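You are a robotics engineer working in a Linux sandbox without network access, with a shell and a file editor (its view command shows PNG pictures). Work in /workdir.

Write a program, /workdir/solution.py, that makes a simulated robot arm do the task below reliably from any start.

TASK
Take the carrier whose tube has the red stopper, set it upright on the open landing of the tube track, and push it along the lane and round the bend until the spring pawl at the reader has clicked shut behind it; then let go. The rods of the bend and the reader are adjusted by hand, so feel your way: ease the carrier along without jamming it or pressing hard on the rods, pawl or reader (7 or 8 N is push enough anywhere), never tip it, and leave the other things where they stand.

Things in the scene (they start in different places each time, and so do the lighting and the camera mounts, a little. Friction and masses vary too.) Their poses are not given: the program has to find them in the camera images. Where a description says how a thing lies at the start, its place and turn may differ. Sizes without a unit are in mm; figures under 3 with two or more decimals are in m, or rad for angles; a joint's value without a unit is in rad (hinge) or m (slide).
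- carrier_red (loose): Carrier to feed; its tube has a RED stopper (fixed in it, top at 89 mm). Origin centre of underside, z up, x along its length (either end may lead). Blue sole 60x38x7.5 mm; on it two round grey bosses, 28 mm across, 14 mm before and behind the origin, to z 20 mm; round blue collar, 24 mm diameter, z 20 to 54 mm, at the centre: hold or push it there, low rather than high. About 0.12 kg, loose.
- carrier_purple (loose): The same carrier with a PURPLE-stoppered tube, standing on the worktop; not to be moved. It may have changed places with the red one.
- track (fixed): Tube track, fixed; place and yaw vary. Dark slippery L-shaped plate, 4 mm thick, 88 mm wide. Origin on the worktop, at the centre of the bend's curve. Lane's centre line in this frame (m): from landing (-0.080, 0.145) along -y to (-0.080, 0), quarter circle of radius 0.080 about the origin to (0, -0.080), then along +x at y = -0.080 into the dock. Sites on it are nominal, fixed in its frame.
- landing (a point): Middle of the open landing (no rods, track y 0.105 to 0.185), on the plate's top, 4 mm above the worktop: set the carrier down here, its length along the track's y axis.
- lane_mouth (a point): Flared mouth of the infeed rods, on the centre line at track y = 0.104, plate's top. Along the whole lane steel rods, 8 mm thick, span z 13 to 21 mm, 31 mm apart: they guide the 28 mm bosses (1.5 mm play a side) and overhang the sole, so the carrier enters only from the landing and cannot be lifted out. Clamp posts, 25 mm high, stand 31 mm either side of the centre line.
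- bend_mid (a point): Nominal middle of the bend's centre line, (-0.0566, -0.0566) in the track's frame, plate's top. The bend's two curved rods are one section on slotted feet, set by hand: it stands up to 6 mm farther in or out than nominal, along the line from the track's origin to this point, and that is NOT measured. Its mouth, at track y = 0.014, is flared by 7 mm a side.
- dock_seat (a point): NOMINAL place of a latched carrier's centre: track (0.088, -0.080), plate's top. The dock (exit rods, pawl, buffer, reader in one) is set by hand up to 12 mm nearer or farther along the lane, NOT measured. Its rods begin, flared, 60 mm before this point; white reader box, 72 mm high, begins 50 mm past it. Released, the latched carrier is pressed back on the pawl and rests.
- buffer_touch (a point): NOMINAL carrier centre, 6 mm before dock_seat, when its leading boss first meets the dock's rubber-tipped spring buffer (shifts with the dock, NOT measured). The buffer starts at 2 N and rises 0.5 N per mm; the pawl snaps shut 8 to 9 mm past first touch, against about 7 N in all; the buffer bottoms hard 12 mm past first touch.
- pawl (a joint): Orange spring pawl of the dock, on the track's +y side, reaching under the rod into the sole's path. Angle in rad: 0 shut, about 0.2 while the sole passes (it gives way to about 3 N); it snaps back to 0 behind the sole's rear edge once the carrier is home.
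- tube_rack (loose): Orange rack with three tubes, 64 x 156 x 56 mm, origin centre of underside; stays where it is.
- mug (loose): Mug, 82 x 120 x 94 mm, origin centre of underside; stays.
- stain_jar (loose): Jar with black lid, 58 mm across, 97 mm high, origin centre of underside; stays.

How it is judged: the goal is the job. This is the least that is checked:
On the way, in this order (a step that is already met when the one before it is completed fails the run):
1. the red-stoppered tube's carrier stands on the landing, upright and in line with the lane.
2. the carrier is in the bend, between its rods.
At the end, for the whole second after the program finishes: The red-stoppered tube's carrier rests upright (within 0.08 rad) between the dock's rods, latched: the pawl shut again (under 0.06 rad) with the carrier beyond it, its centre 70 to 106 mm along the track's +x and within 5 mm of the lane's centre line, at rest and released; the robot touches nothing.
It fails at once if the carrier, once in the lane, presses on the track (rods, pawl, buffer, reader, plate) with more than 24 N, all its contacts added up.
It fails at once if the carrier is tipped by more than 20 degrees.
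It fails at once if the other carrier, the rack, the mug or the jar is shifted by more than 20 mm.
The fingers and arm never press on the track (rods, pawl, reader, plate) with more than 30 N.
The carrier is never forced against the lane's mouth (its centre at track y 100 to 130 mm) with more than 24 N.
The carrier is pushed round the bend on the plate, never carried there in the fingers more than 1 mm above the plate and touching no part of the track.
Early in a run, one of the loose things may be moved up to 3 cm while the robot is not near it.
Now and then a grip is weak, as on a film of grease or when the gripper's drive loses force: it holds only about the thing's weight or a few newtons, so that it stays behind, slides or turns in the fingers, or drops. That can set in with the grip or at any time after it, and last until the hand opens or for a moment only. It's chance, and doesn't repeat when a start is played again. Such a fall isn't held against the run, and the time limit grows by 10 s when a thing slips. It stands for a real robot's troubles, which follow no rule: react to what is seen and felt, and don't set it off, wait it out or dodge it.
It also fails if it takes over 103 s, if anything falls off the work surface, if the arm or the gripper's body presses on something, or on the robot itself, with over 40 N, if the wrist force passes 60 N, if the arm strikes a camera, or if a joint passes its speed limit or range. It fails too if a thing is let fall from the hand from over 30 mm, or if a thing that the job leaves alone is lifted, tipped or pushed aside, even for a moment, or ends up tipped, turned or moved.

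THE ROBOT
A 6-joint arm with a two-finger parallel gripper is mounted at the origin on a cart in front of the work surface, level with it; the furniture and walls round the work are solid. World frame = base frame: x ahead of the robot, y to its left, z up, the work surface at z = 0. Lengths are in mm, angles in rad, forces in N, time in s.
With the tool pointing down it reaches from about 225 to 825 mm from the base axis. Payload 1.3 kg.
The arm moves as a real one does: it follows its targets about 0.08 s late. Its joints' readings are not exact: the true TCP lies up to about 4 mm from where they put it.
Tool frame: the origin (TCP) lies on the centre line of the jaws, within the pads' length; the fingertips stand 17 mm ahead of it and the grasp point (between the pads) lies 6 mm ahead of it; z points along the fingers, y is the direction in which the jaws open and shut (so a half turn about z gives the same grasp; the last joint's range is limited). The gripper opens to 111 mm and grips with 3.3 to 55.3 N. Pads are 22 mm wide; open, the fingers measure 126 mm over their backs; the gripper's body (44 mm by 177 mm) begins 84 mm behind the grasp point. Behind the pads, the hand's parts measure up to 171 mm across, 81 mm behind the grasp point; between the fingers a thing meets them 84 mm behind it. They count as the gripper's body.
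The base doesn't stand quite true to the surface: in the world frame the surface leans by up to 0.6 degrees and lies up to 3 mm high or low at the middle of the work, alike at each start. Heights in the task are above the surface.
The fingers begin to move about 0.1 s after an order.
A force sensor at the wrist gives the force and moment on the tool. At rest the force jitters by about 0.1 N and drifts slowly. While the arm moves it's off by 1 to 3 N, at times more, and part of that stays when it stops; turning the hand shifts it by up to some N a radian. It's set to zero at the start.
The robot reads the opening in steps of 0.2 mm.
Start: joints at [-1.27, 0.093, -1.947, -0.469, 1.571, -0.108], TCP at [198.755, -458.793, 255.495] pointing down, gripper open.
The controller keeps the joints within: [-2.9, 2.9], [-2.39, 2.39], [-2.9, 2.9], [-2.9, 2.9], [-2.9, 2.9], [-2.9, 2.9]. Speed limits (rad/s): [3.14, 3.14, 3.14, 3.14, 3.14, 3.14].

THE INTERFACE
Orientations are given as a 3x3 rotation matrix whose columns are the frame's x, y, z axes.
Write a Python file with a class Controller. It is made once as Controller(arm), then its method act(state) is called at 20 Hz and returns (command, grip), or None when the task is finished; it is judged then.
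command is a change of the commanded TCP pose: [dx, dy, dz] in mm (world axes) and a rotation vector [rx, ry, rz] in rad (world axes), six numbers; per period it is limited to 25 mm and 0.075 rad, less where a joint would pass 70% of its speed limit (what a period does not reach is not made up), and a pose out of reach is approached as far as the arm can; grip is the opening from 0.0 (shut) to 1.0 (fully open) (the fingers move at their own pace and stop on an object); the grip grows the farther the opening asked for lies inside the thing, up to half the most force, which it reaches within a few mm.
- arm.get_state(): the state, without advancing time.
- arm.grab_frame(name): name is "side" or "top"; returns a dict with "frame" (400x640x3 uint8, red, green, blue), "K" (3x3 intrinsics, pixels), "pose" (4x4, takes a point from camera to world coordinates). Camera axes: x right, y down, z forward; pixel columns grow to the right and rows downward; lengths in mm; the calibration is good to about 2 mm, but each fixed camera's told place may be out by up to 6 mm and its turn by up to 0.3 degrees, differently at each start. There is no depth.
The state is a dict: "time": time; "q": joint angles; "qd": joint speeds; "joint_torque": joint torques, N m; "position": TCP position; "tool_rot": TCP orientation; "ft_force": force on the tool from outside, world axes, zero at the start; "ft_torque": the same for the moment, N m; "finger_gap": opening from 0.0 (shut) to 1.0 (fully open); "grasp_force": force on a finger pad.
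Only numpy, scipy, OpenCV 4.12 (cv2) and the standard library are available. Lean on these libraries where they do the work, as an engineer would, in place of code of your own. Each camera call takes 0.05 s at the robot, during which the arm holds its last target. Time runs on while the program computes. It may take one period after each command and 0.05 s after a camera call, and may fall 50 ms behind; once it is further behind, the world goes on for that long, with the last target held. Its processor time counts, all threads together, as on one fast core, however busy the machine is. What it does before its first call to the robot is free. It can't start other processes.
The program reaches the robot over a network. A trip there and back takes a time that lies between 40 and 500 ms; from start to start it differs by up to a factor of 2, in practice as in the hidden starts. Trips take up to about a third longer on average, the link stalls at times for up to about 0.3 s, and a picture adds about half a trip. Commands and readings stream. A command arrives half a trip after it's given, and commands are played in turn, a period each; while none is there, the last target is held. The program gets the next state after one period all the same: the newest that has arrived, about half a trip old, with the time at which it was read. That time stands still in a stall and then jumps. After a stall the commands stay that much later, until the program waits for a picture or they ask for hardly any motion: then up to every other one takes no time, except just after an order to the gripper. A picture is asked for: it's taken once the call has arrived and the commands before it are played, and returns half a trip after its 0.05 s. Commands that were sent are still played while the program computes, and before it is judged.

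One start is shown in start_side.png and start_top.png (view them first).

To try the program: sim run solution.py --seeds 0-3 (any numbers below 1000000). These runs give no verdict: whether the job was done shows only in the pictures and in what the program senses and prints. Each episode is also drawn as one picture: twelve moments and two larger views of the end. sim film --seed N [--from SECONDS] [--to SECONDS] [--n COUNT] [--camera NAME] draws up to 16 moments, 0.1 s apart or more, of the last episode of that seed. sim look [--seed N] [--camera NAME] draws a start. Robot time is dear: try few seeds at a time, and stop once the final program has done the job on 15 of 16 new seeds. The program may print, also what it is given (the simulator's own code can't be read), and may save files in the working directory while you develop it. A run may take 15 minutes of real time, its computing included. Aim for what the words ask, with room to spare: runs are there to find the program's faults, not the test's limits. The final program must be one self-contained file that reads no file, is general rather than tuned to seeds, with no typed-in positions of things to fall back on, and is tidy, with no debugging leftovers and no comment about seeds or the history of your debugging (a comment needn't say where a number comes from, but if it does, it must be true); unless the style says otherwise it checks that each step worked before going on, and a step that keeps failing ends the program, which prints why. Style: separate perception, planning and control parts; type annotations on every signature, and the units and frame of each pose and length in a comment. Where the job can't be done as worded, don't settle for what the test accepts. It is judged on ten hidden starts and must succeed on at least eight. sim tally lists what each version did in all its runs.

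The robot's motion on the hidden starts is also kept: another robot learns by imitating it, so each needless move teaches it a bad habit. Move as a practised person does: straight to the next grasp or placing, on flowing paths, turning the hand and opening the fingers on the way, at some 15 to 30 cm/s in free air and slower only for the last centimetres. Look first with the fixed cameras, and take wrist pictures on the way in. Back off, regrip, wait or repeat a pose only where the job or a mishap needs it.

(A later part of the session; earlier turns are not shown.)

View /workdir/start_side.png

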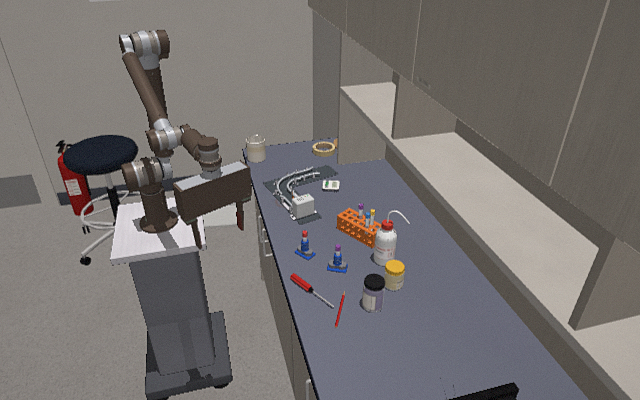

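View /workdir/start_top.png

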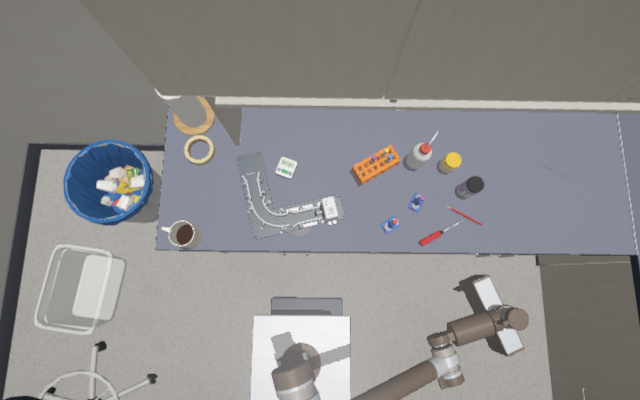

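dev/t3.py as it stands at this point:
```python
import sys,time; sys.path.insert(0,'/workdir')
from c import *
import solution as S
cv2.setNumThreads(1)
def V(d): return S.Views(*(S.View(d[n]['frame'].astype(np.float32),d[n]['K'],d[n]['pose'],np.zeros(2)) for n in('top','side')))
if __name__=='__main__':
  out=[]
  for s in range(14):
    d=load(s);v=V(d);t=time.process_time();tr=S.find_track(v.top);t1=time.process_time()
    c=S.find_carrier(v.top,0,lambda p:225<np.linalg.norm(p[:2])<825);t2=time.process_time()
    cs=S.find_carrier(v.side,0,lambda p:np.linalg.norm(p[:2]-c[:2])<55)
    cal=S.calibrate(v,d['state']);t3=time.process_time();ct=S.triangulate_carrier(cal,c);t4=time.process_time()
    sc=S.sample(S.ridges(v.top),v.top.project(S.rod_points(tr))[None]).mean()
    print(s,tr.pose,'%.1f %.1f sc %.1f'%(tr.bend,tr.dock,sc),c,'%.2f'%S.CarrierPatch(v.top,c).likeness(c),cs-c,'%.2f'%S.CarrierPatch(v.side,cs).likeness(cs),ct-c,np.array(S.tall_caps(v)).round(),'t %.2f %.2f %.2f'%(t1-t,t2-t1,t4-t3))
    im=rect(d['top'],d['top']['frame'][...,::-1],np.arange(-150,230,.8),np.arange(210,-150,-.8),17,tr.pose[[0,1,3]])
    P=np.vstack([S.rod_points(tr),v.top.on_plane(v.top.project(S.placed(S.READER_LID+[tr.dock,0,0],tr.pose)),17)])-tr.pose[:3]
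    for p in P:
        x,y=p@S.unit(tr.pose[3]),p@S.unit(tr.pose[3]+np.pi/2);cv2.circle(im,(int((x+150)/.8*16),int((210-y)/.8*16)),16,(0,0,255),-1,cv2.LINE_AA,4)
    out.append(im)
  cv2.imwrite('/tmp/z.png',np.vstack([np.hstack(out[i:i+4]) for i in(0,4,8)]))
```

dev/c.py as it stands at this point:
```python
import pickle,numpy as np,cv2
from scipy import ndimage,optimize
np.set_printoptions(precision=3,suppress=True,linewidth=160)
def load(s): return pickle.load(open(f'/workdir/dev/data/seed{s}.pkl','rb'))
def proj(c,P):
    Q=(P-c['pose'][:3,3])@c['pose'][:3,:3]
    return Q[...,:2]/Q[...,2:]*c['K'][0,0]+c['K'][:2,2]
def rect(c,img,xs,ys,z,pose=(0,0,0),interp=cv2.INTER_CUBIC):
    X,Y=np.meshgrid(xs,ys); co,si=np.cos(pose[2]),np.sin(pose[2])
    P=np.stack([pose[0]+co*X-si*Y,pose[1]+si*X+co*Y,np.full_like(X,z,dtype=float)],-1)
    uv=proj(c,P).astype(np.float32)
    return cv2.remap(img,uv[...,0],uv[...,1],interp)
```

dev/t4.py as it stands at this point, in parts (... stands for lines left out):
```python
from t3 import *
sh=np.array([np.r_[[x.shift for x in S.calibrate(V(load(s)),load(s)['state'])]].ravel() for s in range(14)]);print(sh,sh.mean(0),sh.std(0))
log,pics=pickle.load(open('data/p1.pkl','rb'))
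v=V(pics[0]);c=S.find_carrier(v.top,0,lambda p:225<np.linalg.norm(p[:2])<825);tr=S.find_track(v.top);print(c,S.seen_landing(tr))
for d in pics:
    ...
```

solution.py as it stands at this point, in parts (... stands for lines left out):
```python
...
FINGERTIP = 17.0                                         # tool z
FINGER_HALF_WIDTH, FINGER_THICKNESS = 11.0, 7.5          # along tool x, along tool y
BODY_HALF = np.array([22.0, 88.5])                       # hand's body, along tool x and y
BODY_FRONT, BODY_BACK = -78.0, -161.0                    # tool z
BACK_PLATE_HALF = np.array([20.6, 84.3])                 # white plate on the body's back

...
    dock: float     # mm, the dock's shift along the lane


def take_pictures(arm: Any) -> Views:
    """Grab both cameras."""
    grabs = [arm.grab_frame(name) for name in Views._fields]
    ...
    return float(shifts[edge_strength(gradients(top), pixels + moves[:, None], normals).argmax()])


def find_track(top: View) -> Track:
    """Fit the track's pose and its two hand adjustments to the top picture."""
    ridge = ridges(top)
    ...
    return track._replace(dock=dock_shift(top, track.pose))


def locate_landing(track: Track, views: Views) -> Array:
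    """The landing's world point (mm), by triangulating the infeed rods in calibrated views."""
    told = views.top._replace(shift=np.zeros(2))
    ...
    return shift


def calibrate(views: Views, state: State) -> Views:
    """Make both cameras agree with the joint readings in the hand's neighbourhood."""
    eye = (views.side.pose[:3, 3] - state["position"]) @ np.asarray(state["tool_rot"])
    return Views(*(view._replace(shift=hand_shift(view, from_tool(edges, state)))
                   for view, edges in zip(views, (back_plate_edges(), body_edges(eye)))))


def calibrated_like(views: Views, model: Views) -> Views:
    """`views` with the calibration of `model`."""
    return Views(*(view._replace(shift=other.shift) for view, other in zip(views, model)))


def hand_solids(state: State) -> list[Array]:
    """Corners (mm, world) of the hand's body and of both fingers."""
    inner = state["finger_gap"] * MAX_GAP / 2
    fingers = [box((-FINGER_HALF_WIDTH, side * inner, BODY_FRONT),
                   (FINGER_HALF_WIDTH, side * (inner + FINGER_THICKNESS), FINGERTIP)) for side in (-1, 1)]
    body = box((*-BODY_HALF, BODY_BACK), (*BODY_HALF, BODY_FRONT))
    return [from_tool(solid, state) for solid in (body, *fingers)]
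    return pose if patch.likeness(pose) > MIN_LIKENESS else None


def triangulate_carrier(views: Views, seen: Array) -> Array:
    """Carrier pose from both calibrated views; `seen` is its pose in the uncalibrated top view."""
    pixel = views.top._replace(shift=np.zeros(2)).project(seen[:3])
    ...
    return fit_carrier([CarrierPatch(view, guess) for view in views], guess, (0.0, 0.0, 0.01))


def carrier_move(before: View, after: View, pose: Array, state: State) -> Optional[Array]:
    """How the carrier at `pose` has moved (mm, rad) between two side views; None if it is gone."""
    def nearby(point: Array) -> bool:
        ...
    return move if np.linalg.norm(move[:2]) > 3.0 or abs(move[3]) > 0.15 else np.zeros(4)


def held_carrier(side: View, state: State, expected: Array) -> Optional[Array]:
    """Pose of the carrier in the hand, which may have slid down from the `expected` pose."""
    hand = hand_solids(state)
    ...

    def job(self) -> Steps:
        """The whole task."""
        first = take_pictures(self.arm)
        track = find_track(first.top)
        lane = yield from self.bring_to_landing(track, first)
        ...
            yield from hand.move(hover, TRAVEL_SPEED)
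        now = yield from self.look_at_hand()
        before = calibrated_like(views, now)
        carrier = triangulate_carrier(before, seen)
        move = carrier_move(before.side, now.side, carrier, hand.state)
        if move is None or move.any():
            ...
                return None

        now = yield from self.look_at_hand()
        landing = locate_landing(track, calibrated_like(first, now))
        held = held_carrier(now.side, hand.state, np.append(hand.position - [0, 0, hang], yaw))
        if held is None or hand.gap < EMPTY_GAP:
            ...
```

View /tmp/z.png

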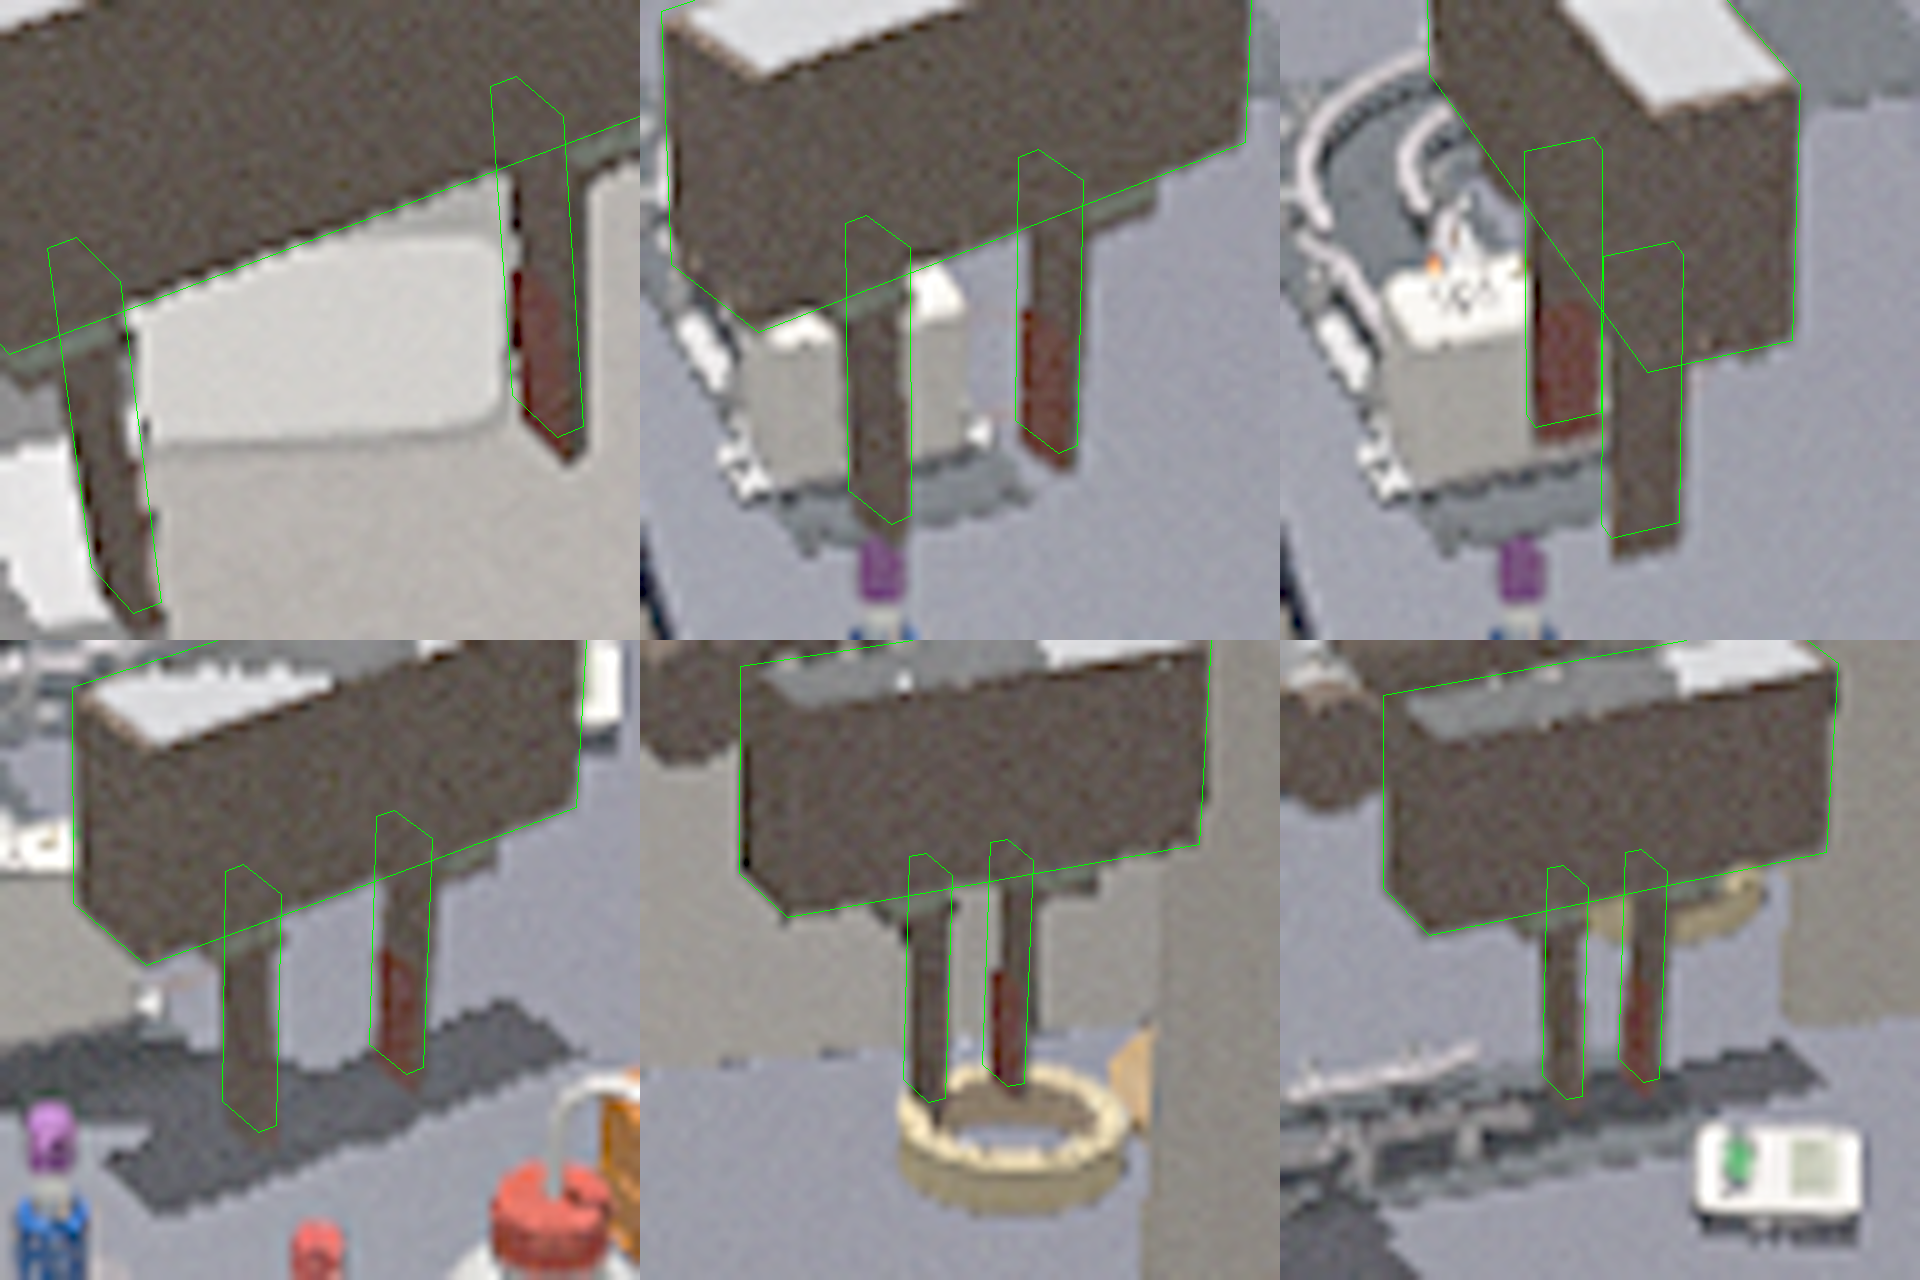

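```bash
cd /workdir/dev; cat > t6.py <<'E'
from t3 import *
log,pics=pickle.load(open('data/p1.pkl','rb'))
ds=[pics[i] for i in(0,1,2)]+[load(s) for s in range(14)]
zs=np.arange(12,32,.25);r=[]
for d in ds:
    st=d['state'];v=S.calibrate(V(d),st).side;g=st['finger_gap']*55.5;sl=S.gradients(v)
    eye=(v.pose[:3,3]-st['position'])@st['tool_rot'];far=-np.sign(eye[1]);sc=[]
    for z in zs:
        e=np.array([[(-10,far*g,z),(10,far*g,z),(0,far*g,z+10)]])
        p,n=S.project_edges(v,S.from_tool(e,st));sc.append(S.edge_strength(sl,p[None],n)[0])
    r.append(zs[np.argmax(sc)])
print(r,np.median(r))
E
python3 t6.py
```

```text
[np.float64(23.75), np.float64(24.75), np.float64(23.75), np.float64(24.25), np.float64(25.0), np.float64(22.75), np.float64(24.5), np.float64(23.5), np.float64(24.0), np.float64(25.5), np.float64(24.0), np.float64(24.5), np.float64(24.0), np.float64(26.0), np.float64(24.25), np.float64(24.75), np.float64(23.75)] 24.25
```

```bash
cd /workdir; python3 - <<'E'
s=open('solution.py').read()
s=s.replace("BODY_FRONT, BODY_BACK = -78.0, -161.0                    # tool z","BODY_FRONT, BODY_BACK = -85.0, -168.0                    # tool z, of the dark box as pictured")
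old=s[s.index("def calibrate(views"):s.index("def calibrated_like")]
new='''def calibrate(views: Views, state: State) -> Views:
    """Make both cameras agree with the joint readings on the worktop under the hand.

    A camera's wrong turn shifts near and far things alike, its wrong place shifts far things
    less; the shift seen on the hand is put down to both in equal parts.
    """
    eye = (views.side.pose[:3, 3] - state["position"]) @ np.asarray(state["tool_rot"])
    calibrated = []
    for view, edges in zip(views, (back_plate_edges(), body_edges(eye))):
        edges = from_tool(edges, state)
        centre = edges.mean(axis=(0, 1))
        near, far = (np.array([centre, centre * [1, 1, 0]]) - view.pose[:3, 3]) @ view.pose[:3, 2]
        calibrated.append(view._replace(shift=hand_shift(view, edges) * (1 + near / far) / 2))
    return Views(*calibrated)


'''
s=s.replace(old,new)
open('solution.py','w').write(s)
E
cat > dev/logger.py <<'E'

import pickle as _pk, time as _tm
_LOG={'steps':[],'calls':[]}
def _wrap(name):
    f=globals()[name]
    def g(*a,**k):
        t=_tm.process_time();r=f(*a,**k);t=_tm.process_time()-t
        if name=='calibrate': print('  calibrate',np.round(r.top.shift,2),np.round(r.side.shift,2),'%.2fs'%t); _LOG['calls'].append((name,[tuple(v) for v in a[0]],a[1]))
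        elif name=='take_pictures': _LOG['calls'].append((name,[tuple(v) for v in r],None))
        else: print('  ',name,np.round(np.hstack(r),2) if r is not None else None,'%.2fs'%t)
        return r
    globals()[name]=g
for _n in('calibrate','take_pictures','find_track','triangulate_carrier','carrier_move','held_carrier','locate_landing'): _wrap(_n)
np.set_printoptions(suppress=True,linewidth=150)
_Base=Controller
class Controller(_Base):
    def act(self,state):
        c=super().act(state)
        g=self.steps;names=[];loc={}
        while g is not None and getattr(g,'gi_frame',None) is not None:
            names.append(g.gi_code.co_name);loc.update(g.gi_frame.f_locals);g=g.gi_yieldfrom
        lane=loc.get('lane');st=loc.get('station');ex=None
        if lane is not None and st is not None:
            ex=(st,lane.station_of(state,st),lane.ahead(st),lane.touch)
        _LOG['steps'].append((state,self.hand.pose.copy(),self.hand.opening,'/'.join(names[1:]),ex))
        if c is None:
            p='/workdir/dev/data/run_%d.pkl'%int(abs(_LOG['calls'][0][1][0][2][:3,3].sum()*1000))
            _pk.dump(_LOG,open(p,'wb'));print(p)
        return c
E
cat > dev/go.sh <<'E'
#!/bin/bash
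cd /workdir; cat solution.py dev/logger.py $2 > dev/logged.py; sim run dev/logged.py --seeds $1 | tee /tmp/o.txt
python3 - <<'P'
import re,os
for blk in re.split(r'(?=seed \d+: )',open('/tmp/o.txt').read()):
    m=re.match(r'seed (\d+):',blk);n=re.search(r'/workdir/dev/data/run_\S+',blk)
    if m and n: os.rename(n.group(0),'/workdir/dev/data/log%s.pkl'%m.group(1))
P
E
chmod +x dev/go.sh; (cd dev; python3 t4.py | tail -9); dev/go.sh 3; python3 -c "import matplotlib; print(matplotlib.__version__)"
```

```text
[ 458.4   -320.059   -0.001    0.108] [633.961 188.623   4.   ]
[ 200.795 -456.08   247.951] [ 2.36  -0.084] [1.241 0.138] [ 458.805 -313.639   -9.329    0.119] [635.771 198.62   -4.25 ]
[ 430.069 -279.888  139.995] [ 1.819 -0.621] [1.71  0.428] [ 456.897 -314.889   -7.033    0.11 ] [633.105 196.121  -1.5  ]
[ 430.057 -279.901  139.999] [ 1.597 -0.621] [1.473 0.428] [ 457.149 -315.753   -6.367    0.1  ] [632.973 195.231  -1.   ]
[ 530.299 -140.043   11.909] [ 1.683 -0.374] [1.708 0.732] [ 457.074 -315.058   -5.51     0.114] [633.525 195.275   0.5  ]
[633.982 189.994 139.985] [ 0.98  -0.668] [1.346 0.913] [ 456.917 -317.244   -3.42     0.105] [631.869 192.316   2.75 ]
[634.911 190.273  18.903] [ 1.074 -0.56 ] [1.713 0.832] [ 456.521 -316.943   -3.656    0.106] [632.329 192.706   2.5  ]
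[450.158  99.998  60.501] [ 1.329 -0.55 ] [1.699 0.971] [ 456.694 -316.028   -3.868    0.105] [632.38  193.622   2.5  ]
[430.988   9.982  60.003] [ 1.283 -0.55 ] [1.551 0.824] [ 456.937 -316.3     -4.303    0.11 ] [632.557 193.598   1.75 ]
seed 3: ran (32.67 s, 0.28 s of it while the program computed)
  peaks (forces smoothed over 0.04 s; joint_speed as a share of its limit): {'wrist_N': 9.32, 'joint_speed': 0.42}
  printed:
       find_track [500.43  90.66   0.     4.84  -2.55  -1.25] 0.50s
      calibrate [ 1.65 -0.58] [1.43 0.29] 0.09s
       triangulate_carrier [ 457.39 -315.62   -7.03    0.11] 0.11s
       carrier_move [0. 0. 0. 0.] 0.15s
      calibrate [ 1.23 -0.5 ] [1.36 1.02] 0.08s
       locate_landing [632.54 193.28   2.5 ] 0.04s
       held_carrier [632.68 193.44  31.77   0.13] 0.15s
    /workdir/dev/data/run_1600490.pkl
seed 3 drawn, picture: /workdir/pics/film_16_3.png
1 run
Traceback (most recent call last):
  File "<string>", line 1, in <module>
    import matplotlib; print(matplotlib.__version__)
    ^^^^^^^^^^^^^^^^^
ModuleNotFoundError: No module named 'matplotlib'
```

View /workdir/pics/film_16_3.png

```bash
cd /workdir/dev; cat > show.py <<'E'
import sys
from c import *
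L=pickle.load(open(f'data/log{sys.argv[1]}.pkl','rb'))['steps'];k=int(sys.argv[2]);t0=float(sys.argv[3]) if len(sys.argv)>3 else 0;t1=float(sys.argv[4]) if len(sys.argv)>4 else 1e9
for s,p,g,n,ex in L[::k]:
    if not t0<=s['time']<=t1: continue
    f=s['ft_force'];o='%.2f %-22s'%(s['time'],'/'.join(x[:10] for x in n.split('/')[-2:]))
    if ex: o+=' s %.1f %.1f (%.1f) push %.1f lat %.1f z %.1f dz %.1f'%(ex[0],ex[1],ex[1]-ex[3],-f@ex[2],np.cross(ex[2],f)[2],f[2],s['position'][2]-p[2])
    else: o+=' %s %s F%s'%(p.round(1),(s['position']-p[:3]).round(1),f.round(1))
    print(o,'gap %.0f %.1f gf %.1f'%(g,111*s['finger_gap'],s['grasp_force']))
E
python3 show.py 3 3
```

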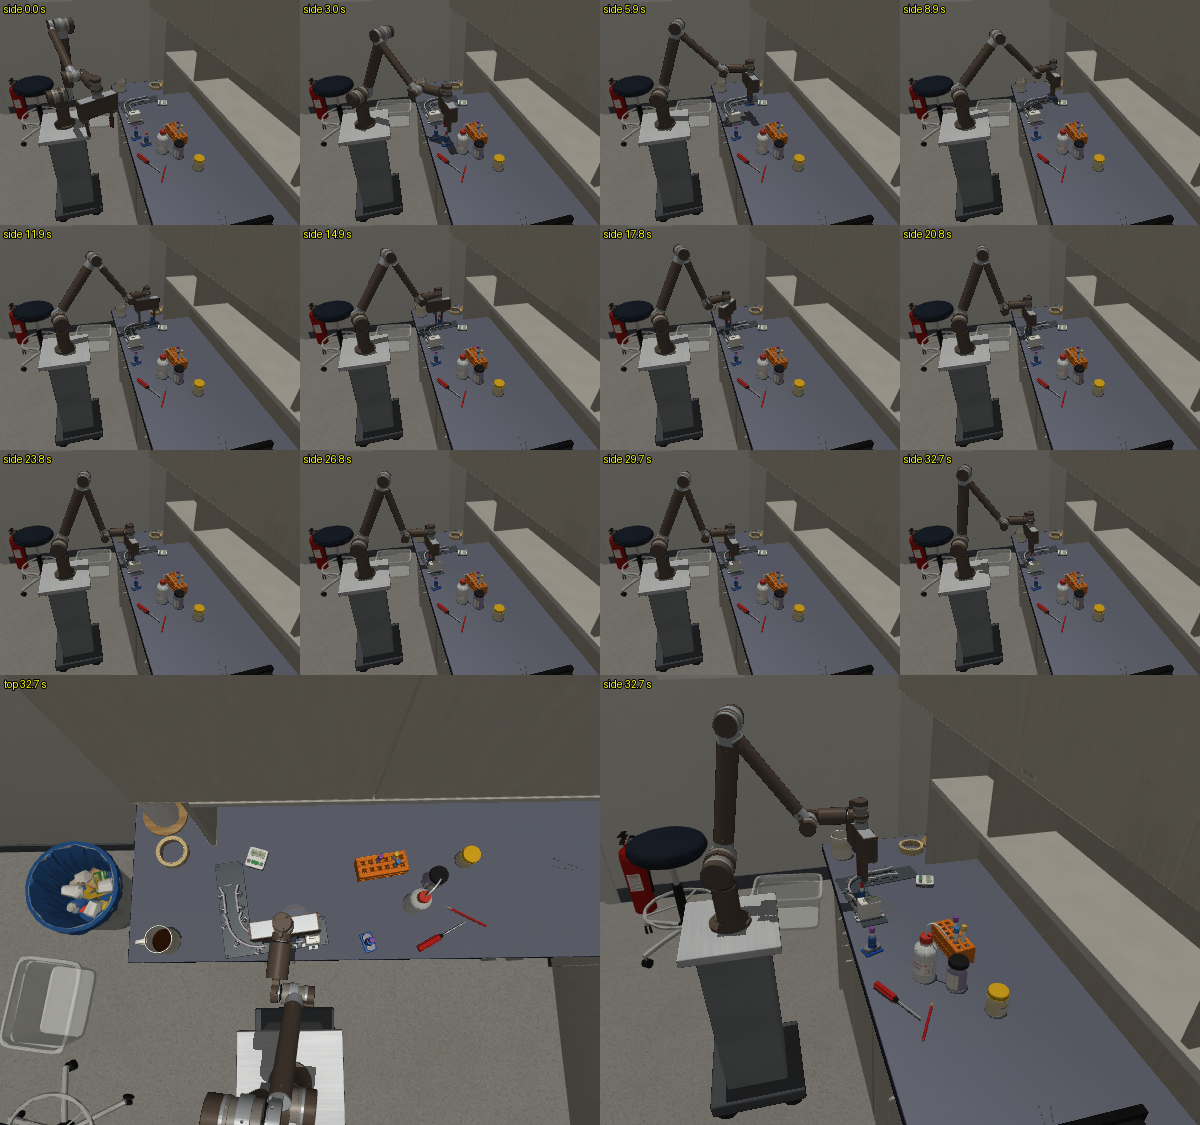

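```text
0.00 move/follow            [ 198.9 -458.7  255.4   -1.2] [ 1.8  2.8 -7.8] F[0. 0. 0.] gap 46 111.0 gf 0.0
0.59 move/follow            [ 206.9 -454.4  251.3   -1.1] [-6.1 -1.7 -3.3] F[-0.1 -0.1  0. ] gap 46 111.0 gf 0.0
0.74 move/follow            [ 232.6 -440.7  238.1   -1. ] [-31.5 -16.9  11. ] F[-0.1 -0.  -0. ] gap 46 98.7 gf 0.0
0.89 move/follow            [ 266.2 -422.7  220.8   -0.8] [-50.3 -28.8  26. ] F[-0.3  2.6 -0.6] gap 46 75.6 gf 0.0
1.04 move/follow            [ 300.  -404.7  203.5   -0.7] [-52.4 -30.3  28.8] F[-0.7  1.1 -1.8] gap 46 52.0 gf 0.0
1.19 move/follow            [ 333.7 -386.7  186.1   -0.5] [-49.5 -29.3  28.9] F[-0.  -1.1 -1. ] gap 46 46.2 gf 0.0
1.34 move/follow            [ 367.4 -368.6  168.8   -0.3] [-48.6 -28.9  28.8] F[ 0.2 -0.4  1.6] gap 46 46.0 gf 0.0
1.49 move/follow            [ 401.2 -350.6  151.4   -0.2] [-48.3 -28.9  28.7] F[ 0.3  0.2 -1.5] gap 46 46.0 gf 0.0
1.64 move/follow            [ 433.9 -333.1  134.6   -0. ] [-49.5 -25.6  24.6] F[-1.5  0.1  0. ] gap 46 46.0 gf 0.0
1.79 move/follow            [ 454.4 -322.1  124.     0.1] [-36.7 -18.3  17.5] F[ 0.7 -1.5  0.4] gap 46 46.0 gf 0.0
1.94 move/follow            [ 458.4 -320.   122.     0.1] [-10.5  -1.3   5. ] F[ 2.6 -0.3 -0.7] gap 46 46.0 gf 0.0
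2.09 look_at_ha/hold        [ 458.4 -320.   122.     0.1] [-0.2  3.  -0.2] F[-0.   0.2 -0.3] gap 46 46.0 gf 0.0
2.70 grasp/follow           [ 457.5 -316.2  121.3    0.1] [ 1.7 -2.6  0.7] F[-0.8  0.  -0.6] gap 46 46.0 gf 0.0
2.85 grasp/follow           [ 457.4 -315.6  112.1    0.1] [ 1.9 -3.6 10.1] F[-0.2 -0.2 -0.3] gap 46 46.0 gf 0.0
3.00 grasp/follow           [ 457.4 -315.6   92.     0.1] [ 2.1 -3.8 28.6] F[-0.6 -0.2  0.3] gap 46 46.0 gf 0.0
3.15 grasp/follow           [ 457.4 -315.6   69.5    0.1] [ 0.7 -2.7 34.1] F[-1.1  0.6 -0. ] gap 46 46.0 gf 0.0
3.30 grasp/follow           [ 457.4 -315.6   48.6    0.1] [ 0.5 -2.5 32.5] F[ 0.1 -0.3 -0.3] gap 46 46.0 gf 0.0
3.45 grasp/follow           [ 457.4 -315.6   37.8    0.1] [ 0.4 -2.4 21. ] F[-1.2  0.2 -0.5] gap 46 46.0 gf 0.0
3.60 grasp/follow           [ 457.4 -315.6   36.5    0.1] [-0.1 -2.1  5.6] F[-0.8  0.1 -0.3] gap 46 46.0 gf 0.0
3.75 grasp/hold             [ 457.4 -315.6   36.5    0.1] [-0.  -1.4  0.7] F[-0.6  0.4 -0.3] gap 0 46.0 gf 0.0
3.90 grasp/hold             [ 457.4 -315.6   36.5    0.1] [ 0.3 -0.7  0.6] F[-0.4  0.1 -0. ] gap 0 41.6 gf 0.0
4.05 carry_and_/follow      [ 457.4 -315.6   36.6    0.1] [ 0.3 -0.1  0.3] F[-0.4 -0.2 -0.5] gap 0 23.4 gf 27.6
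4.20 carry_and_/follow      [ 457.4 -315.6   43.7    0.1] [ 0.3 -0.2 -6.9] F[-0.2 -0.2  0.1] gap 0 23.4 gf 27.6
4.35 carry_and_/follow      [ 457.4 -315.6   66.6    0.1] [  0.    0.1 -29.8] F[ 0.4 -1.5 -0.2] gap 0 23.4 gf 27.6
4.49 carry_and_/follow      [ 457.4 -315.6   96.5    0.1] [ -3.7   3.1 -50.4] F[-0.2  0.4 -2. ] gap 0 23.4 gf 27.6
4.65 carry_and_/follow      [ 458.  -313.8  126.     0.1] [ -5.1   2.  -51.8] F[-0.3  0.1 -1.5] gap 0 23.4 gf 27.6
4.79 carry_and_/follow      [ 464.3 -295.7  146.5    0.1] [-10.9 -16.4 -43.6] F[-0.1 -0.5 -2.5] gap 0 23.4 gf 27.6
4.95 carry_and_/follow      [ 476.8 -259.4  151.5    0.1] [-23.3 -49.6 -20.3] F[-2.1 -0.7 -1.5] gap 0 23.4 gf 27.6
5.10 carry_and_/follow      [ 490.5 -219.7  151.5    0.1] [-23.5 -61.8  -5.5] F[-0.5 -2.1 -1.2] gap 0 23.4 gf 27.6
5.25 carry_and_/follow      [ 504.2 -180.   151.5    0.1] [-22.6 -61.4  -4. ] F[ 0.1 -2.3 -1.5] gap 0 23.4 gf 27.6
5.40 carry_and_/follow      [ 517.9 -140.3  151.5    0.1] [-22.  -59.4  -4.5] F[-0.2  0.4 -1.1] gap 0 23.4 gf 27.6
5.54 carry_and_/follow      [ 531.6 -100.6  151.5    0.1] [-22.  -59.6  -4.4] F[ 1.1 -0.2 -3.6] gap 0 23.4 gf 27.6
5.70 carry_and_/follow      [545.3 -60.9 151.5   0.1] [-23.9 -56.   -4.3] F[-1.7  1.2 -1.1] gap 0 23.4 gf 27.6
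5.85 carry_and_/follow      [559.  -21.2 151.5   0.1] [-23.5 -56.2  -1.8] F[-0.9 -0.4 -1.5] gap 0 23.4 gf 27.6
6.00 carry_and_/follow      [572.7  18.5 151.5   0.1] [-23.9 -56.5  -1.8] F[-2.  -0.3 -2.5] gap 0 23.4 gf 27.6
6.15 carry_and_/follow      [586.4  58.2 151.5   0.1] [-24.  -56.7  -1.9] F[-1.1 -1.  -2.2] gap 0 23.4 gf 27.6
6.30 carry_and_/follow      [600.1  97.9 150.6   0.1] [-24.  -57.1  -1.1] F[-1.2  0.4 -1.5] gap 0 23.4 gf 27.6
6.45 carry_and_/follow      [613.8 137.6 141.    0.1] [-24.  -57.3   8.3] F[-0.  -0.8 -1.9] gap 0 23.4 gf 27.6
6.60 carry_and_/follow      [626.3 173.8 120.7   0.1] [-22.1 -53.9  24.5] F[-0.1 -0.2  0.9] gap 0 23.4 gf 27.6
6.75 carry_and_/follow      [632.3 191.3  98.3   0.1] [-16.  -32.7  30.1] F[ 1.   1.5 -0.8] gap 0 23.4 gf 27.6
6.90 carry_and_/follow      [632.9 193.   81.1   0.1] [-8.1 -6.7 24.7] F[ 0.2  0.9 -2.6] gap 0 23.4 gf 27.6
7.05 carry_and_/follow      [632.9 193.   75.6   0.1] [-5.   0.4  9.5] F[ 0.1  0.4 -2.5] gap 0 23.4 gf 27.6
7.20 look_at_ha/hold        [632.9 193.   75.5   0.1] [-1.5  0.3  1.2] F[-0.3 -0.2 -2.1] gap 0 23.4 gf 27.6
7.32 move/follow            [632.9 193.   75.4   0.1] [-1.   1.   0.1] F[-0.7 -0.1 -1.9] gap 0 23.4 gf 27.6
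8.00 move/follow            [632.9 193.1  72.3   0.1] [-0.2  0.6  3.1] F[-0.6 -0.1 -1.8] gap 0 23.4 gf 27.6
8.15 move/follow            [632.7 193.2  63.1   0.1] [ 0.7  0.2 11.8] F[-0.6 -0.3 -1.4] gap 0 23.4 gf 27.6
8.30 move/follow            [632.6 193.2  53.5   0.1] [ 2.3  0.3 15.9] F[-1.   0.1 -0.6] gap 0 23.4 gf 27.6
8.45 move/follow            [632.5 193.3  49.8   0.1] [2.9 0.3 9.9] F[-0.2 -0.2 -1.5] gap 0 23.4 gf 27.6
8.60 carry_and_/feel_down   [632.5 193.3  49.2   0.1] [ 0.9 -0.1  2.1] F[-0.2  0.1 -2. ] gap 0 23.4 gf 27.6
8.75 carry_and_/feel_down   [632.5 193.3  47.5   0.1] [ 0.8 -0.1  2.8] F[-0.4  0.1 -1.8] gap 0 23.4 gf 27.6
8.90 carry_and_/feel_down   [632.5 193.3  46.    0.1] [ 0.5 -0.2  2.7] F[-0.4 -0.2 -2.1] gap 0 23.4 gf 27.6
9.05 carry_and_/feel_down   [632.5 193.3  44.3   0.1] [ 0.3 -0.3  2.6] F[-0.4  0.4 -2. ] gap 0 23.4 gf 27.6
9.20 carry_and_/feel_down   [632.5 193.3  42.7   0.1] [ 0.5 -0.2  2.9] F[-0.7 -0.2 -1. ] gap 0 23.4 gf 27.6
9.35 open_to/hold           [632.5 193.3  45.5   0.1] [ 1.4  0.  -0. ] F[-1.8 -0.2  2.7] gap 46 23.4 gf 27.6
9.50 open_to/hold           [632.5 193.3  45.5   0.1] [ 1.6  0.  -0. ] F[ 0.2 -0.2  2.2] gap 46 23.6 gf 9.3
9.65 turn_into_             [632.5 193.3  45.5   0.1] [-0.2 -0.3 -1.8] F[-0.3 -0.  -0.1] gap 46 41.4 gf 0.0
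9.80 turn_into_             [631.8 193.2  45.5  -0. ] [ 0.1 -0.3 -2.2] F[-0.4  0.2  0.1] gap 51 45.7 gf 0.0
9.95 turn_into_             [627.4 192.6  45.6  -0.2] [ 4.4  0.2 -2.3] F[-0.2 -0.3  0. ] gap 63 47.2 gf 0.0
10.10 turn_into_             [619.8 191.6  45.6  -0.4] [ 8.4  0.3 -5.3] F[ 0.2  0.6 -0.7] gap 76 53.4 gf 0.0
10.25 turn_into_             [611.8 190.6  45.7  -0.6] [10. -0. -6.] F[ 0.3 -0.8 -0.3] gap 90 65.2 gf 0.0
10.40 turn_into_             [603.8 189.6  45.7  -0.8] [10.3 -0.7 -6. ] F[-0.3  0.7 -0.9] gap 103 78.5 gf 0.0
10.55 turn_into_             [596.9 188.7  45.8  -1. ] [ 9.4 -1.3 -5.8] F[-0.3  0.3  0.2] gap 110 92.0 gf 0.0
10.70 turn_into_             [594.  188.3  45.8  -1.2] [ 4.6 -1.8 -5.6] F[ 0.3 -0.2 -0.6] gap 111 104.2 gf 0.0
10.85 turn_into_             [593.9 188.3  45.8  -1.3] [-0.1 -2.3 -5.5] F[ 0.7  0.7 -0.9] gap 111 110.3 gf 0.0
11.00 turn_into_             [593.9 188.3  45.8  -1.4] [-1.2 -2.4 -5.4] F[ 1.  -0.5 -0.5] gap 111 111.0 gf 0.0
11.08 turn_into_             [593.9 188.3  45.8  -1.4] [-1.2 -2.4 -5.4] F[ 0.2  0.5 -1.2] gap 111 111.0 gf 0.0
11.30 push_to_do             s -2.2 -2.8 (-354.3) push -0.2 lat 0.6 z -1.2 dz -4.6 gap 111 111.0 gf 0.0
11.45 push_to_do             s 1.8 -3.5 (-354.9) push -0.3 lat -0.1 z -0.4 dz -2.0 gap 110 111.0 gf 0.0
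11.60 push_to_do             s 6.0 -1.6 (-353.1) push -0.0 lat 0.3 z -0.5 dz -0.8 gap 106 111.0 gf 0.0
11.75 push_to_do             s 10.2 1.7 (-349.7) push 0.3 lat 0.3 z -0.8 dz -0.1 gap 103 110.3 gf 0.1
11.90 push_to_do             s 14.4 5.8 (-345.6) push 0.5 lat 0.3 z -0.3 dz 0.1 gap 100 107.1 gf 0.1
12.05 push_to_do             s 18.6 9.9 (-341.5) push 0.2 lat 0.4 z -0.5 dz 0.1 gap 97 104.0 gf 0.1
12.20 push_to_do             s 22.8 14.1 (-337.3) push 0.0 lat 0.2 z -0.1 dz 0.2 gap 93 100.6 gf 0.1
12.35 push_to_do             s 27.0 18.2 (-333.2) push 0.5 lat 0.1 z -0.1 dz 0.2 gap 90 97.5 gf 0.1
12.49 push_to_do             s 31.2 22.3 (-329.2) push 0.7 lat 0.2 z -0.3 dz 0.2 gap 87 94.4 gf 0.2
12.65 push_to_do             s 35.4 26.7 (-324.7) push 0.4 lat 0.5 z -0.2 dz 0.1 gap 84 91.0 gf 0.1
12.80 push_to_do             s 39.6 30.9 (-320.5) push 0.2 lat 0.3 z 0.0 dz 0.1 gap 81 87.9 gf 0.1
12.95 push_to_do             s 43.8 35.1 (-316.3) push 0.9 lat 0.0 z -0.4 dz 0.1 gap 77 84.5 gf 0.1
13.10 push_to_do             s 48.0 39.3 (-312.1) push 0.2 lat 0.2 z -0.2 dz 0.1 gap 74 81.4 gf 0.1
13.25 push_to_do             s 52.2 43.6 (-307.8) push 0.1 lat 0.4 z -0.2 dz 0.1 gap 71 78.0 gf 0.1
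13.40 push_to_do             s 56.4 47.7 (-303.7) push 0.2 lat 0.4 z 0.1 dz 0.1 gap 68 74.9 gf 0.1
13.55 push_to_do             s 61.0 51.9 (-299.5) push 0.2 lat 0.1 z -0.5 dz 0.1 gap 64 71.7 gf 0.1
13.70 push_to_do             s 66.1 56.2 (-295.3) push 0.3 lat 0.1 z -0.1 dz 0.1 gap 60 68.4 gf 0.1
13.85 push_to_do             s 72.0 60.7 (-290.8) push 0.2 lat 0.7 z -0.2 dz 0.1 gap 56 65.0 gf 0.1
14.00 push_to_do             s 78.6 65.8 (-285.6) push 0.0 lat -0.2 z 0.2 dz 0.1 gap 50 61.1 gf 0.1
14.15 push_to_do             s 85.3 71.6 (-279.8) push -0.3 lat 0.1 z 0.0 dz 0.1 gap 45 56.8 gf 0.1
14.30 push_to_do             s 92.1 78.2 (-273.2) push 0.7 lat -0.0 z -0.3 dz 0.1 gap 40 51.8 gf 0.1
14.44 push_to_do             s 98.8 84.5 (-266.9) push 0.4 lat 0.2 z -0.4 dz 0.1 gap 35 46.9 gf 0.1
14.60 push_to_do             s 105.4 91.7 (-259.8) push -0.0 lat 0.4 z -0.2 dz 0.1 gap 34 41.4 gf 0.1
14.75 push_to_do             s 111.2 98.5 (-252.9) push 0.4 lat -0.6 z -0.2 dz 0.1 gap 34 36.4 gf 0.1
14.90 push_to_do             s 116.3 105.6 (-245.8) push -0.2 lat 0.5 z -0.4 dz 0.1 gap 34 34.2 gf 0.1
15.05 push_to_do             s 120.8 111.5 (-239.9) push -0.3 lat 0.9 z -0.3 dz 0.2 gap 34 33.9 gf 0.1
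15.19 push_to_do             s 125.0 116.3 (-235.1) push 0.9 lat 0.1 z 0.2 dz 0.1 gap 34 33.9 gf 0.1
15.35 push_to_do             s 129.2 121.0 (-230.4) push 0.5 lat -0.0 z -0.3 dz 0.1 gap 34 33.9 gf 0.1
15.50 push_to_do             s 133.4 125.2 (-226.2) push 0.9 lat 0.0 z -0.1 dz 0.1 gap 34 33.9 gf 0.2
15.65 push_to_do             s 137.6 129.4 (-222.0) push 1.3 lat -0.1 z 0.4 dz 0.1 gap 34 33.9 gf 0.2
15.80 push_to_do             s 141.8 133.6 (-217.8) push 0.8 lat 0.4 z -0.2 dz 0.1 gap 34 33.9 gf 0.2
15.95 push_to_do             s 146.0 137.8 (-213.6) push 0.7 lat 0.3 z 0.1 dz 0.1 gap 34 33.9 gf 0.2
16.10 push_to_do             s 150.2 142.0 (-209.4) push 0.1 lat -0.0 z -0.9 dz 0.1 gap 34 33.9 gf 0.2
16.25 push_to_do             s 154.4 146.2 (-205.2) push 0.5 lat 0.4 z 0.7 dz 0.1 gap 34 33.9 gf 0.2
16.40 push_to_do             s 158.7 150.5 (-200.9) push -0.4 lat 0.5 z 0.0 dz 0.1 gap 34 33.9 gf 0.2
16.55 push_to_do             s 163.6 154.7 (-196.7) push 0.5 lat 0.5 z -0.5 dz 0.1 gap 34 33.9 gf 0.2
16.70 push_to_do             s 169.1 159.1 (-192.3) push -0.1 lat 1.0 z 0.5 dz 0.1 gap 34 33.9 gf 0.2
16.85 push_to_do             s 175.4 164.0 (-187.4) push 0.7 lat 0.1 z -1.0 dz 0.1 gap 34 33.9 gf 0.1
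17.00 push_to_do             s 182.1 169.5 (-181.9) push 0.4 lat 0.4 z -0.2 dz 0.2 gap 34 33.9 gf 0.1
17.14 push_to_do             s 188.9 175.2 (-176.2) push 1.0 lat -0.1 z -1.4 dz 0.3 gap 34 33.9 gf 0.1
17.30 push_to_do             s 195.6 181.8 (-169.6) push 0.3 lat 0.7 z -1.0 dz 0.3 gap 34 33.9 gf 0.1
17.45 push_to_do             s 202.4 188.4 (-163.0) push 0.3 lat 0.4 z -1.2 dz 0.3 gap 34 33.9 gf 0.1
17.60 push_to_do             s 209.1 194.9 (-156.5) push 0.6 lat -0.4 z -0.2 dz 0.4 gap 34 33.9 gf 0.1
17.75 push_to_do             s 215.9 201.5 (-150.0) push 0.3 lat 0.8 z -0.1 dz 0.4 gap 34 33.9 gf 0.1
17.90 push_to_do             s 222.6 208.0 (-143.4) push -0.4 lat -0.8 z -0.7 dz 0.5 gap 34 33.9 gf 0.1
18.05 push_to_do             s 229.4 214.6 (-136.8) push -0.1 lat -0.3 z -0.4 dz 0.5 gap 34 33.9 gf 0.1
18.20 push_to_do             s 236.1 221.2 (-130.3) push -0.3 lat 0.6 z -0.3 dz 0.5 gap 34 33.9 gf 0.1
18.34 push_to_do             s 242.9 227.4 (-124.0) push 1.4 lat 0.0 z 0.5 dz 0.6 gap 34 33.9 gf 0.1
18.50 push_to_do             s 249.5 234.4 (-117.0) push 0.6 lat 0.9 z 0.3 dz 0.6 gap 34 33.9 gf 0.1
18.65 push_to_do             s 255.6 241.0 (-110.4) push 0.9 lat -0.4 z -0.1 dz 0.6 gap 34 33.9 gf 0.2
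18.80 push_to_do             s 260.9 247.5 (-103.9) push 0.5 lat -0.3 z -0.3 dz 0.5 gap 34 33.9 gf 0.2
18.95 push_to_do             s 265.6 253.5 (-97.9) push 0.8 lat -0.0 z 0.1 dz 0.5 gap 34 33.9 gf 0.2
19.09 push_to_do             s 269.8 258.5 (-92.9) push 0.2 lat -0.7 z -0.7 dz 0.4 gap 34 33.9 gf 0.2
19.25 push_to_do             s 273.6 263.4 (-88.0) push -0.1 lat -0.4 z 0.5 dz 0.4 gap 34 33.9 gf 0.2
19.40 push_to_do             s 277.4 267.9 (-83.5) push -0.4 lat -0.2 z -0.5 dz 0.4 gap 34 33.9 gf 0.2
19.55 push_to_do             s 281.1 272.6 (-78.8) push 0.4 lat 0.5 z -0.3 dz 0.3 gap 34 33.9 gf 0.2
19.70 push_to_do             s 284.9 277.1 (-74.4) push 0.6 lat 0.3 z 0.0 dz 0.3 gap 34 33.9 gf 0.2
19.85 push_to_do             s 288.6 281.1 (-70.3) push 0.1 lat -0.0 z -0.3 dz 0.3 gap 34 33.9 gf 0.2
19.99 push_to_do             s 292.4 284.9 (-66.5) push 0.8 lat -0.5 z 0.0 dz 0.2 gap 34 33.9 gf 0.2
20.15 push_to_do             s 296.1 287.6 (-63.8) push 2.0 lat -0.6 z -0.7 dz 0.2 gap 34 33.9 gf 1.0
20.29 push_to_do             s 299.9 290.3 (-61.1) push 3.1 lat -0.3 z -0.4 dz 0.4 gap 34 33.9 gf 1.4
20.45 push_to_do             s 303.6 296.5 (-55.0) push 1.1 lat -0.2 z -0.3 dz 0.3 gap 34 33.9 gf 0.7
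20.60 push_to_do             s 307.4 300.5 (-51.0) push 1.6 lat 0.2 z 0.3 dz 0.2 gap 34 33.9 gf 0.8
20.75 push_to_do             s 311.1 304.2 (-47.2) push 1.3 lat -0.8 z 0.7 dz 0.2 gap 34 33.9 gf 0.8
20.90 push_to_do             s 314.9 307.9 (-43.5) push 1.6 lat -0.5 z 0.5 dz 0.1 gap 34 33.9 gf 0.7
21.05 push_to_do             s 318.6 311.8 (-39.6) push 1.4 lat -1.0 z -0.5 dz -0.1 gap 34 33.9 gf 0.6
21.20 push_to_do             s 322.4 316.0 (-35.4) push 0.9 lat 0.4 z -0.3 dz 0.2 gap 34 33.9 gf 0.3
21.35 push_to_do             s 326.1 318.5 (-33.0) push 1.8 lat 0.1 z -0.5 dz 0.3 gap 34 33.9 gf 0.8
21.50 push_to_do             s 329.9 322.2 (-29.2) push 1.9 lat 0.3 z 0.1 dz 0.3 gap 34 33.9 gf 0.7
21.65 push_to_do             s 333.6 326.3 (-25.1) push 1.2 lat -0.1 z -0.3 dz 0.4 gap 34 33.9 gf 0.6
21.80 push_to_do             s 336.8 330.1 (-21.3) push 0.9 lat 0.1 z -0.2 dz 0.4 gap 34 33.9 gf 0.6
21.95 push_to_do             s 339.5 333.7 (-17.8) push 1.1 lat -0.2 z 0.0 dz 0.4 gap 34 33.9 gf 0.6
22.10 push_to_do             s 341.9 337.1 (-14.3) push 1.1 lat -0.6 z -0.8 dz 0.5 gap 34 33.9 gf 0.5
22.25 push_to_do             s 343.8 340.1 (-11.3) push 1.2 lat -0.9 z -0.1 dz 0.9 gap 34 33.9 gf 0.4
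22.39 push_to_do             s 345.5 342.3 (-9.2) push 1.3 lat -0.8 z 0.1 dz 0.6 gap 34 33.9 gf 0.5
22.55 push_to_do             s 346.9 344.1 (-7.3) push 0.8 lat -0.3 z 0.4 dz 0.3 gap 34 33.9 gf 0.5
22.70 push_to_do             s 348.2 345.6 (-5.8) push 1.2 lat -0.5 z 0.6 dz 0.2 gap 34 33.9 gf 0.5
22.85 push_to_do             s 349.4 346.7 (-4.8) push 1.8 lat -0.1 z 0.5 dz 0.1 gap 34 33.9 gf 0.7
23.00 push_to_do             s 350.6 346.8 (-4.6) push 2.8 lat -0.3 z 0.9 dz 0.1 gap 34 33.9 gf 1.4
23.15 push_to_do             s 351.8 347.5 (-3.9) push 3.6 lat -0.3 z 1.3 dz 0.0 gap 34 33.9 gf 1.7
23.30 push_to_do             s 352.4 348.9 (-2.6) push 4.3 lat 0.1 z 1.4 dz 0.0 gap 34 33.9 gf 2.1
23.45 push_to_do             s 353.0 350.2 (-1.2) push 5.1 lat -0.6 z 1.7 dz 0.0 gap 34 33.9 gf 2.4
23.60 push_to_do             s 353.6 351.0 (-0.5) push 5.2 lat -0.6 z 2.1 dz 0.1 gap 34 33.9 gf 2.6
23.75 push_to_do             s 354.2 351.4 (-0.0) push 5.8 lat -0.7 z 2.3 dz 0.1 gap 34 33.9 gf 2.7
23.90 push_to_do             s 354.8 351.7 (0.3) push 6.0 lat -0.6 z 2.7 dz 0.1 gap 34 34.2 gf 2.8
24.05 push_to_do             s 355.4 352.1 (0.7) push 6.1 lat -0.5 z 2.8 dz 0.1 gap 34 34.2 gf 2.9
24.20 push_to_do             s 356.0 352.5 (1.1) push 6.3 lat -0.7 z 2.7 dz 0.1 gap 34 34.2 gf 3.0
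24.35 push_to_do             s 356.6 352.9 (1.5) push 6.7 lat -0.7 z 2.7 dz 0.1 gap 34 34.2 gf 3.1
24.50 push_to_do             s 357.2 353.3 (1.9) push 6.8 lat -0.8 z 2.9 dz 0.1 gap 34 34.2 gf 3.2
24.65 push_to_do             s 357.8 353.7 (2.3) push 6.8 lat -0.5 z 2.9 dz 0.1 gap 34 34.2 gf 3.3
24.80 push_to_do             s 358.4 354.1 (2.7) push 6.9 lat -1.0 z 3.1 dz 0.1 gap 34 34.2 gf 3.4
24.95 push_to_do             s 359.0 354.6 (3.1) push 7.3 lat -0.9 z 3.4 dz 0.1 gap 34 34.2 gf 3.5
25.10 push_to_do             s 359.6 355.0 (3.5) push 7.8 lat -0.9 z 3.4 dz 0.1 gap 34 34.2 gf 3.7
25.25 push_to_do             s 360.2 355.4 (3.9) push 7.9 lat -0.6 z 3.3 dz 0.1 gap 34 34.2 gf 3.7
25.39 push_to_do             s 360.8 355.8 (4.3) push 8.0 lat -0.8 z 3.5 dz 0.1 gap 34 34.2 gf 3.8
25.55 push_to_do             s 361.4 356.2 (4.8) push 8.2 lat -0.9 z 3.7 dz 0.1 gap 34 34.2 gf 3.9
25.70 push_to_do             s 362.0 356.6 (5.2) push 7.9 lat -0.9 z 3.4 dz 0.1 gap 34 34.2 gf 4.0
25.85 push_to_do             s 362.6 357.4 (6.0) push 7.4 lat -0.5 z 3.6 dz 0.1 gap 34 34.2 gf 3.8
26.00 push_to_do             s 363.2 358.2 (6.8) push 7.9 lat -0.3 z 3.1 dz 0.3 gap 34 34.2 gf 3.9
26.15 push_to_do             s 363.8 358.3 (6.9) push 8.5 lat -0.1 z 3.4 dz 0.4 gap 34 34.2 gf 4.1
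26.30 push_to_do             s 364.4 358.5 (7.1) push 8.7 lat -0.2 z 2.9 dz 0.4 gap 34 34.2 gf 4.2
26.45 push_to_do/hold        s 364.8 358.9 (7.4) push 8.9 lat 0.2 z 2.8 dz 0.4 gap 34 34.2 gf 4.3
26.60 push_to_do/hold        s 364.8 359.2 (7.8) push 8.9 lat 0.3 z 2.9 dz 0.4 gap 34 34.2 gf 4.4
26.75 push_to_do/hold        s 364.8 359.4 (8.0) push 9.1 lat 0.5 z 2.7 dz 0.4 gap 34 34.2 gf 4.4
26.90 push_to_do/hold        s 364.8 359.4 (8.0) push 9.1 lat 0.1 z 2.5 dz 0.4 gap 34 34.2 gf 4.4
27.05 push_to_do             s 364.2 359.4 (8.0) push 9.0 lat 0.4 z 2.6 dz 0.4 gap 34 34.2 gf 4.4
27.20 push_to_do             s 363.6 359.4 (8.0) push 9.0 lat 0.1 z 2.4 dz 0.4 gap 34 34.2 gf 4.4
27.35 push_to_do             s 363.0 359.4 (8.0) push 9.1 lat 0.5 z 2.7 dz 0.4 gap 34 34.2 gf 4.4
27.49 push_to_do             s 362.4 359.4 (8.0) push 9.2 lat 0.3 z 2.6 dz 0.4 gap 34 34.2 gf 4.4
27.65 push_to_do             s 361.8 359.4 (8.0) push 8.7 lat 0.0 z 2.4 dz 0.4 gap 34 34.2 gf 4.4
27.80 push_to_do             s 361.2 359.4 (8.0) push 8.9 lat 0.0 z 2.7 dz 0.4 gap 34 34.2 gf 4.4
27.95 push_to_do             s 360.6 359.5 (8.1) push 8.7 lat 0.1 z 2.5 dz 0.4 gap 34 34.2 gf 4.4
28.10 push_to_do             s 360.0 359.4 (8.0) push 8.3 lat -0.0 z 2.6 dz 0.4 gap 34 34.2 gf 4.2
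28.25 push_to_do             s 359.4 359.4 (8.0) push 7.4 lat 0.1 z 2.4 dz 0.4 gap 34 34.2 gf 3.9
28.39 push_to_do             s 358.8 359.3 (7.9) push 7.0 lat 0.1 z 2.5 dz 0.4 gap 34 34.2 gf 3.6
28.55 push_to_do             s 358.2 359.2 (7.8) push 6.8 lat 0.1 z 2.1 dz 0.4 gap 34 34.2 gf 3.4
28.70 push_to_do             s 357.6 358.8 (7.4) push 6.8 lat 0.1 z 2.0 dz 0.4 gap 34 34.2 gf 3.3
28.84 push_to_do             s 357.0 358.4 (7.0) push 6.5 lat 0.2 z 2.0 dz 0.4 gap 34 34.2 gf 3.2
29.00 push_to_do             s 356.4 357.9 (6.5) push 6.2 lat 0.4 z 2.0 dz 0.4 gap 34 34.2 gf 3.1
29.15 push_to_do             s 355.8 357.5 (6.1) push 6.2 lat 0.1 z 1.9 dz 0.4 gap 34 34.2 gf 3.0
29.29 push_to_do             s 355.2 357.1 (5.7) push 5.9 lat -0.1 z 1.9 dz 0.4 gap 34 34.2 gf 2.9
29.45 push_to_do             s 354.6 356.7 (5.3) push 5.8 lat 0.3 z 2.1 dz 0.4 gap 34 34.2 gf 2.9
29.60 push_to_do             s 354.0 356.4 (5.0) push 5.5 lat 0.3 z 1.8 dz 0.4 gap 34 33.9 gf 2.8
29.75 push_to_do             s 353.4 356.3 (4.9) push 5.1 lat 0.8 z 1.8 dz 0.4 gap 34 33.9 gf 2.6
29.90 push_to_do             s 352.8 356.2 (4.8) push 4.5 lat 0.7 z 1.6 dz 0.4 gap 34 33.9 gf 2.4
30.05 push_to_do/hold        s 352.8 355.8 (4.4) push 3.7 lat 0.8 z 1.2 dz 0.4 gap 34 33.9 gf 1.9
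30.20 push_to_do/hold        s 352.8 354.9 (3.5) push 2.6 lat 0.6 z 0.9 dz 0.1 gap 34 33.9 gf 1.4
30.35 push_to_do/hold        s 352.8 354.7 (3.2) push 1.8 lat 0.5 z 0.4 dz -0.4 gap 34 33.9 gf 1.1
30.50 move/follow            s 352.8 354.3 (2.9) push 1.2 lat 0.2 z -0.4 dz -1.6 gap 34 33.9 gf 0.7
30.65 move/follow            s 352.8 354.1 (2.7) push 0.6 lat -0.1 z -0.3 dz -14.2 gap 34 33.9 gf 0.4
30.80 move/follow            s 352.8 353.7 (2.3) push 0.4 lat -0.3 z -0.6 dz -39.1 gap 34 33.9 gf 0.1
30.95 move/follow            s 352.8 353.0 (1.6) push 0.0 lat -0.8 z -0.6 dz -49.3 gap 34 33.9 gf 0.0
31.10 move/follow            s 352.8 353.1 (1.7) push -0.6 lat 0.2 z -0.1 dz -32.0 gap 34 33.9 gf 0.0
31.25                        [431.   -1.  122.    0.1] [ -3.3  -0.9 -10.3] F[-0.9  0.9  0.5] gap 34 33.9 gf 0.0
```

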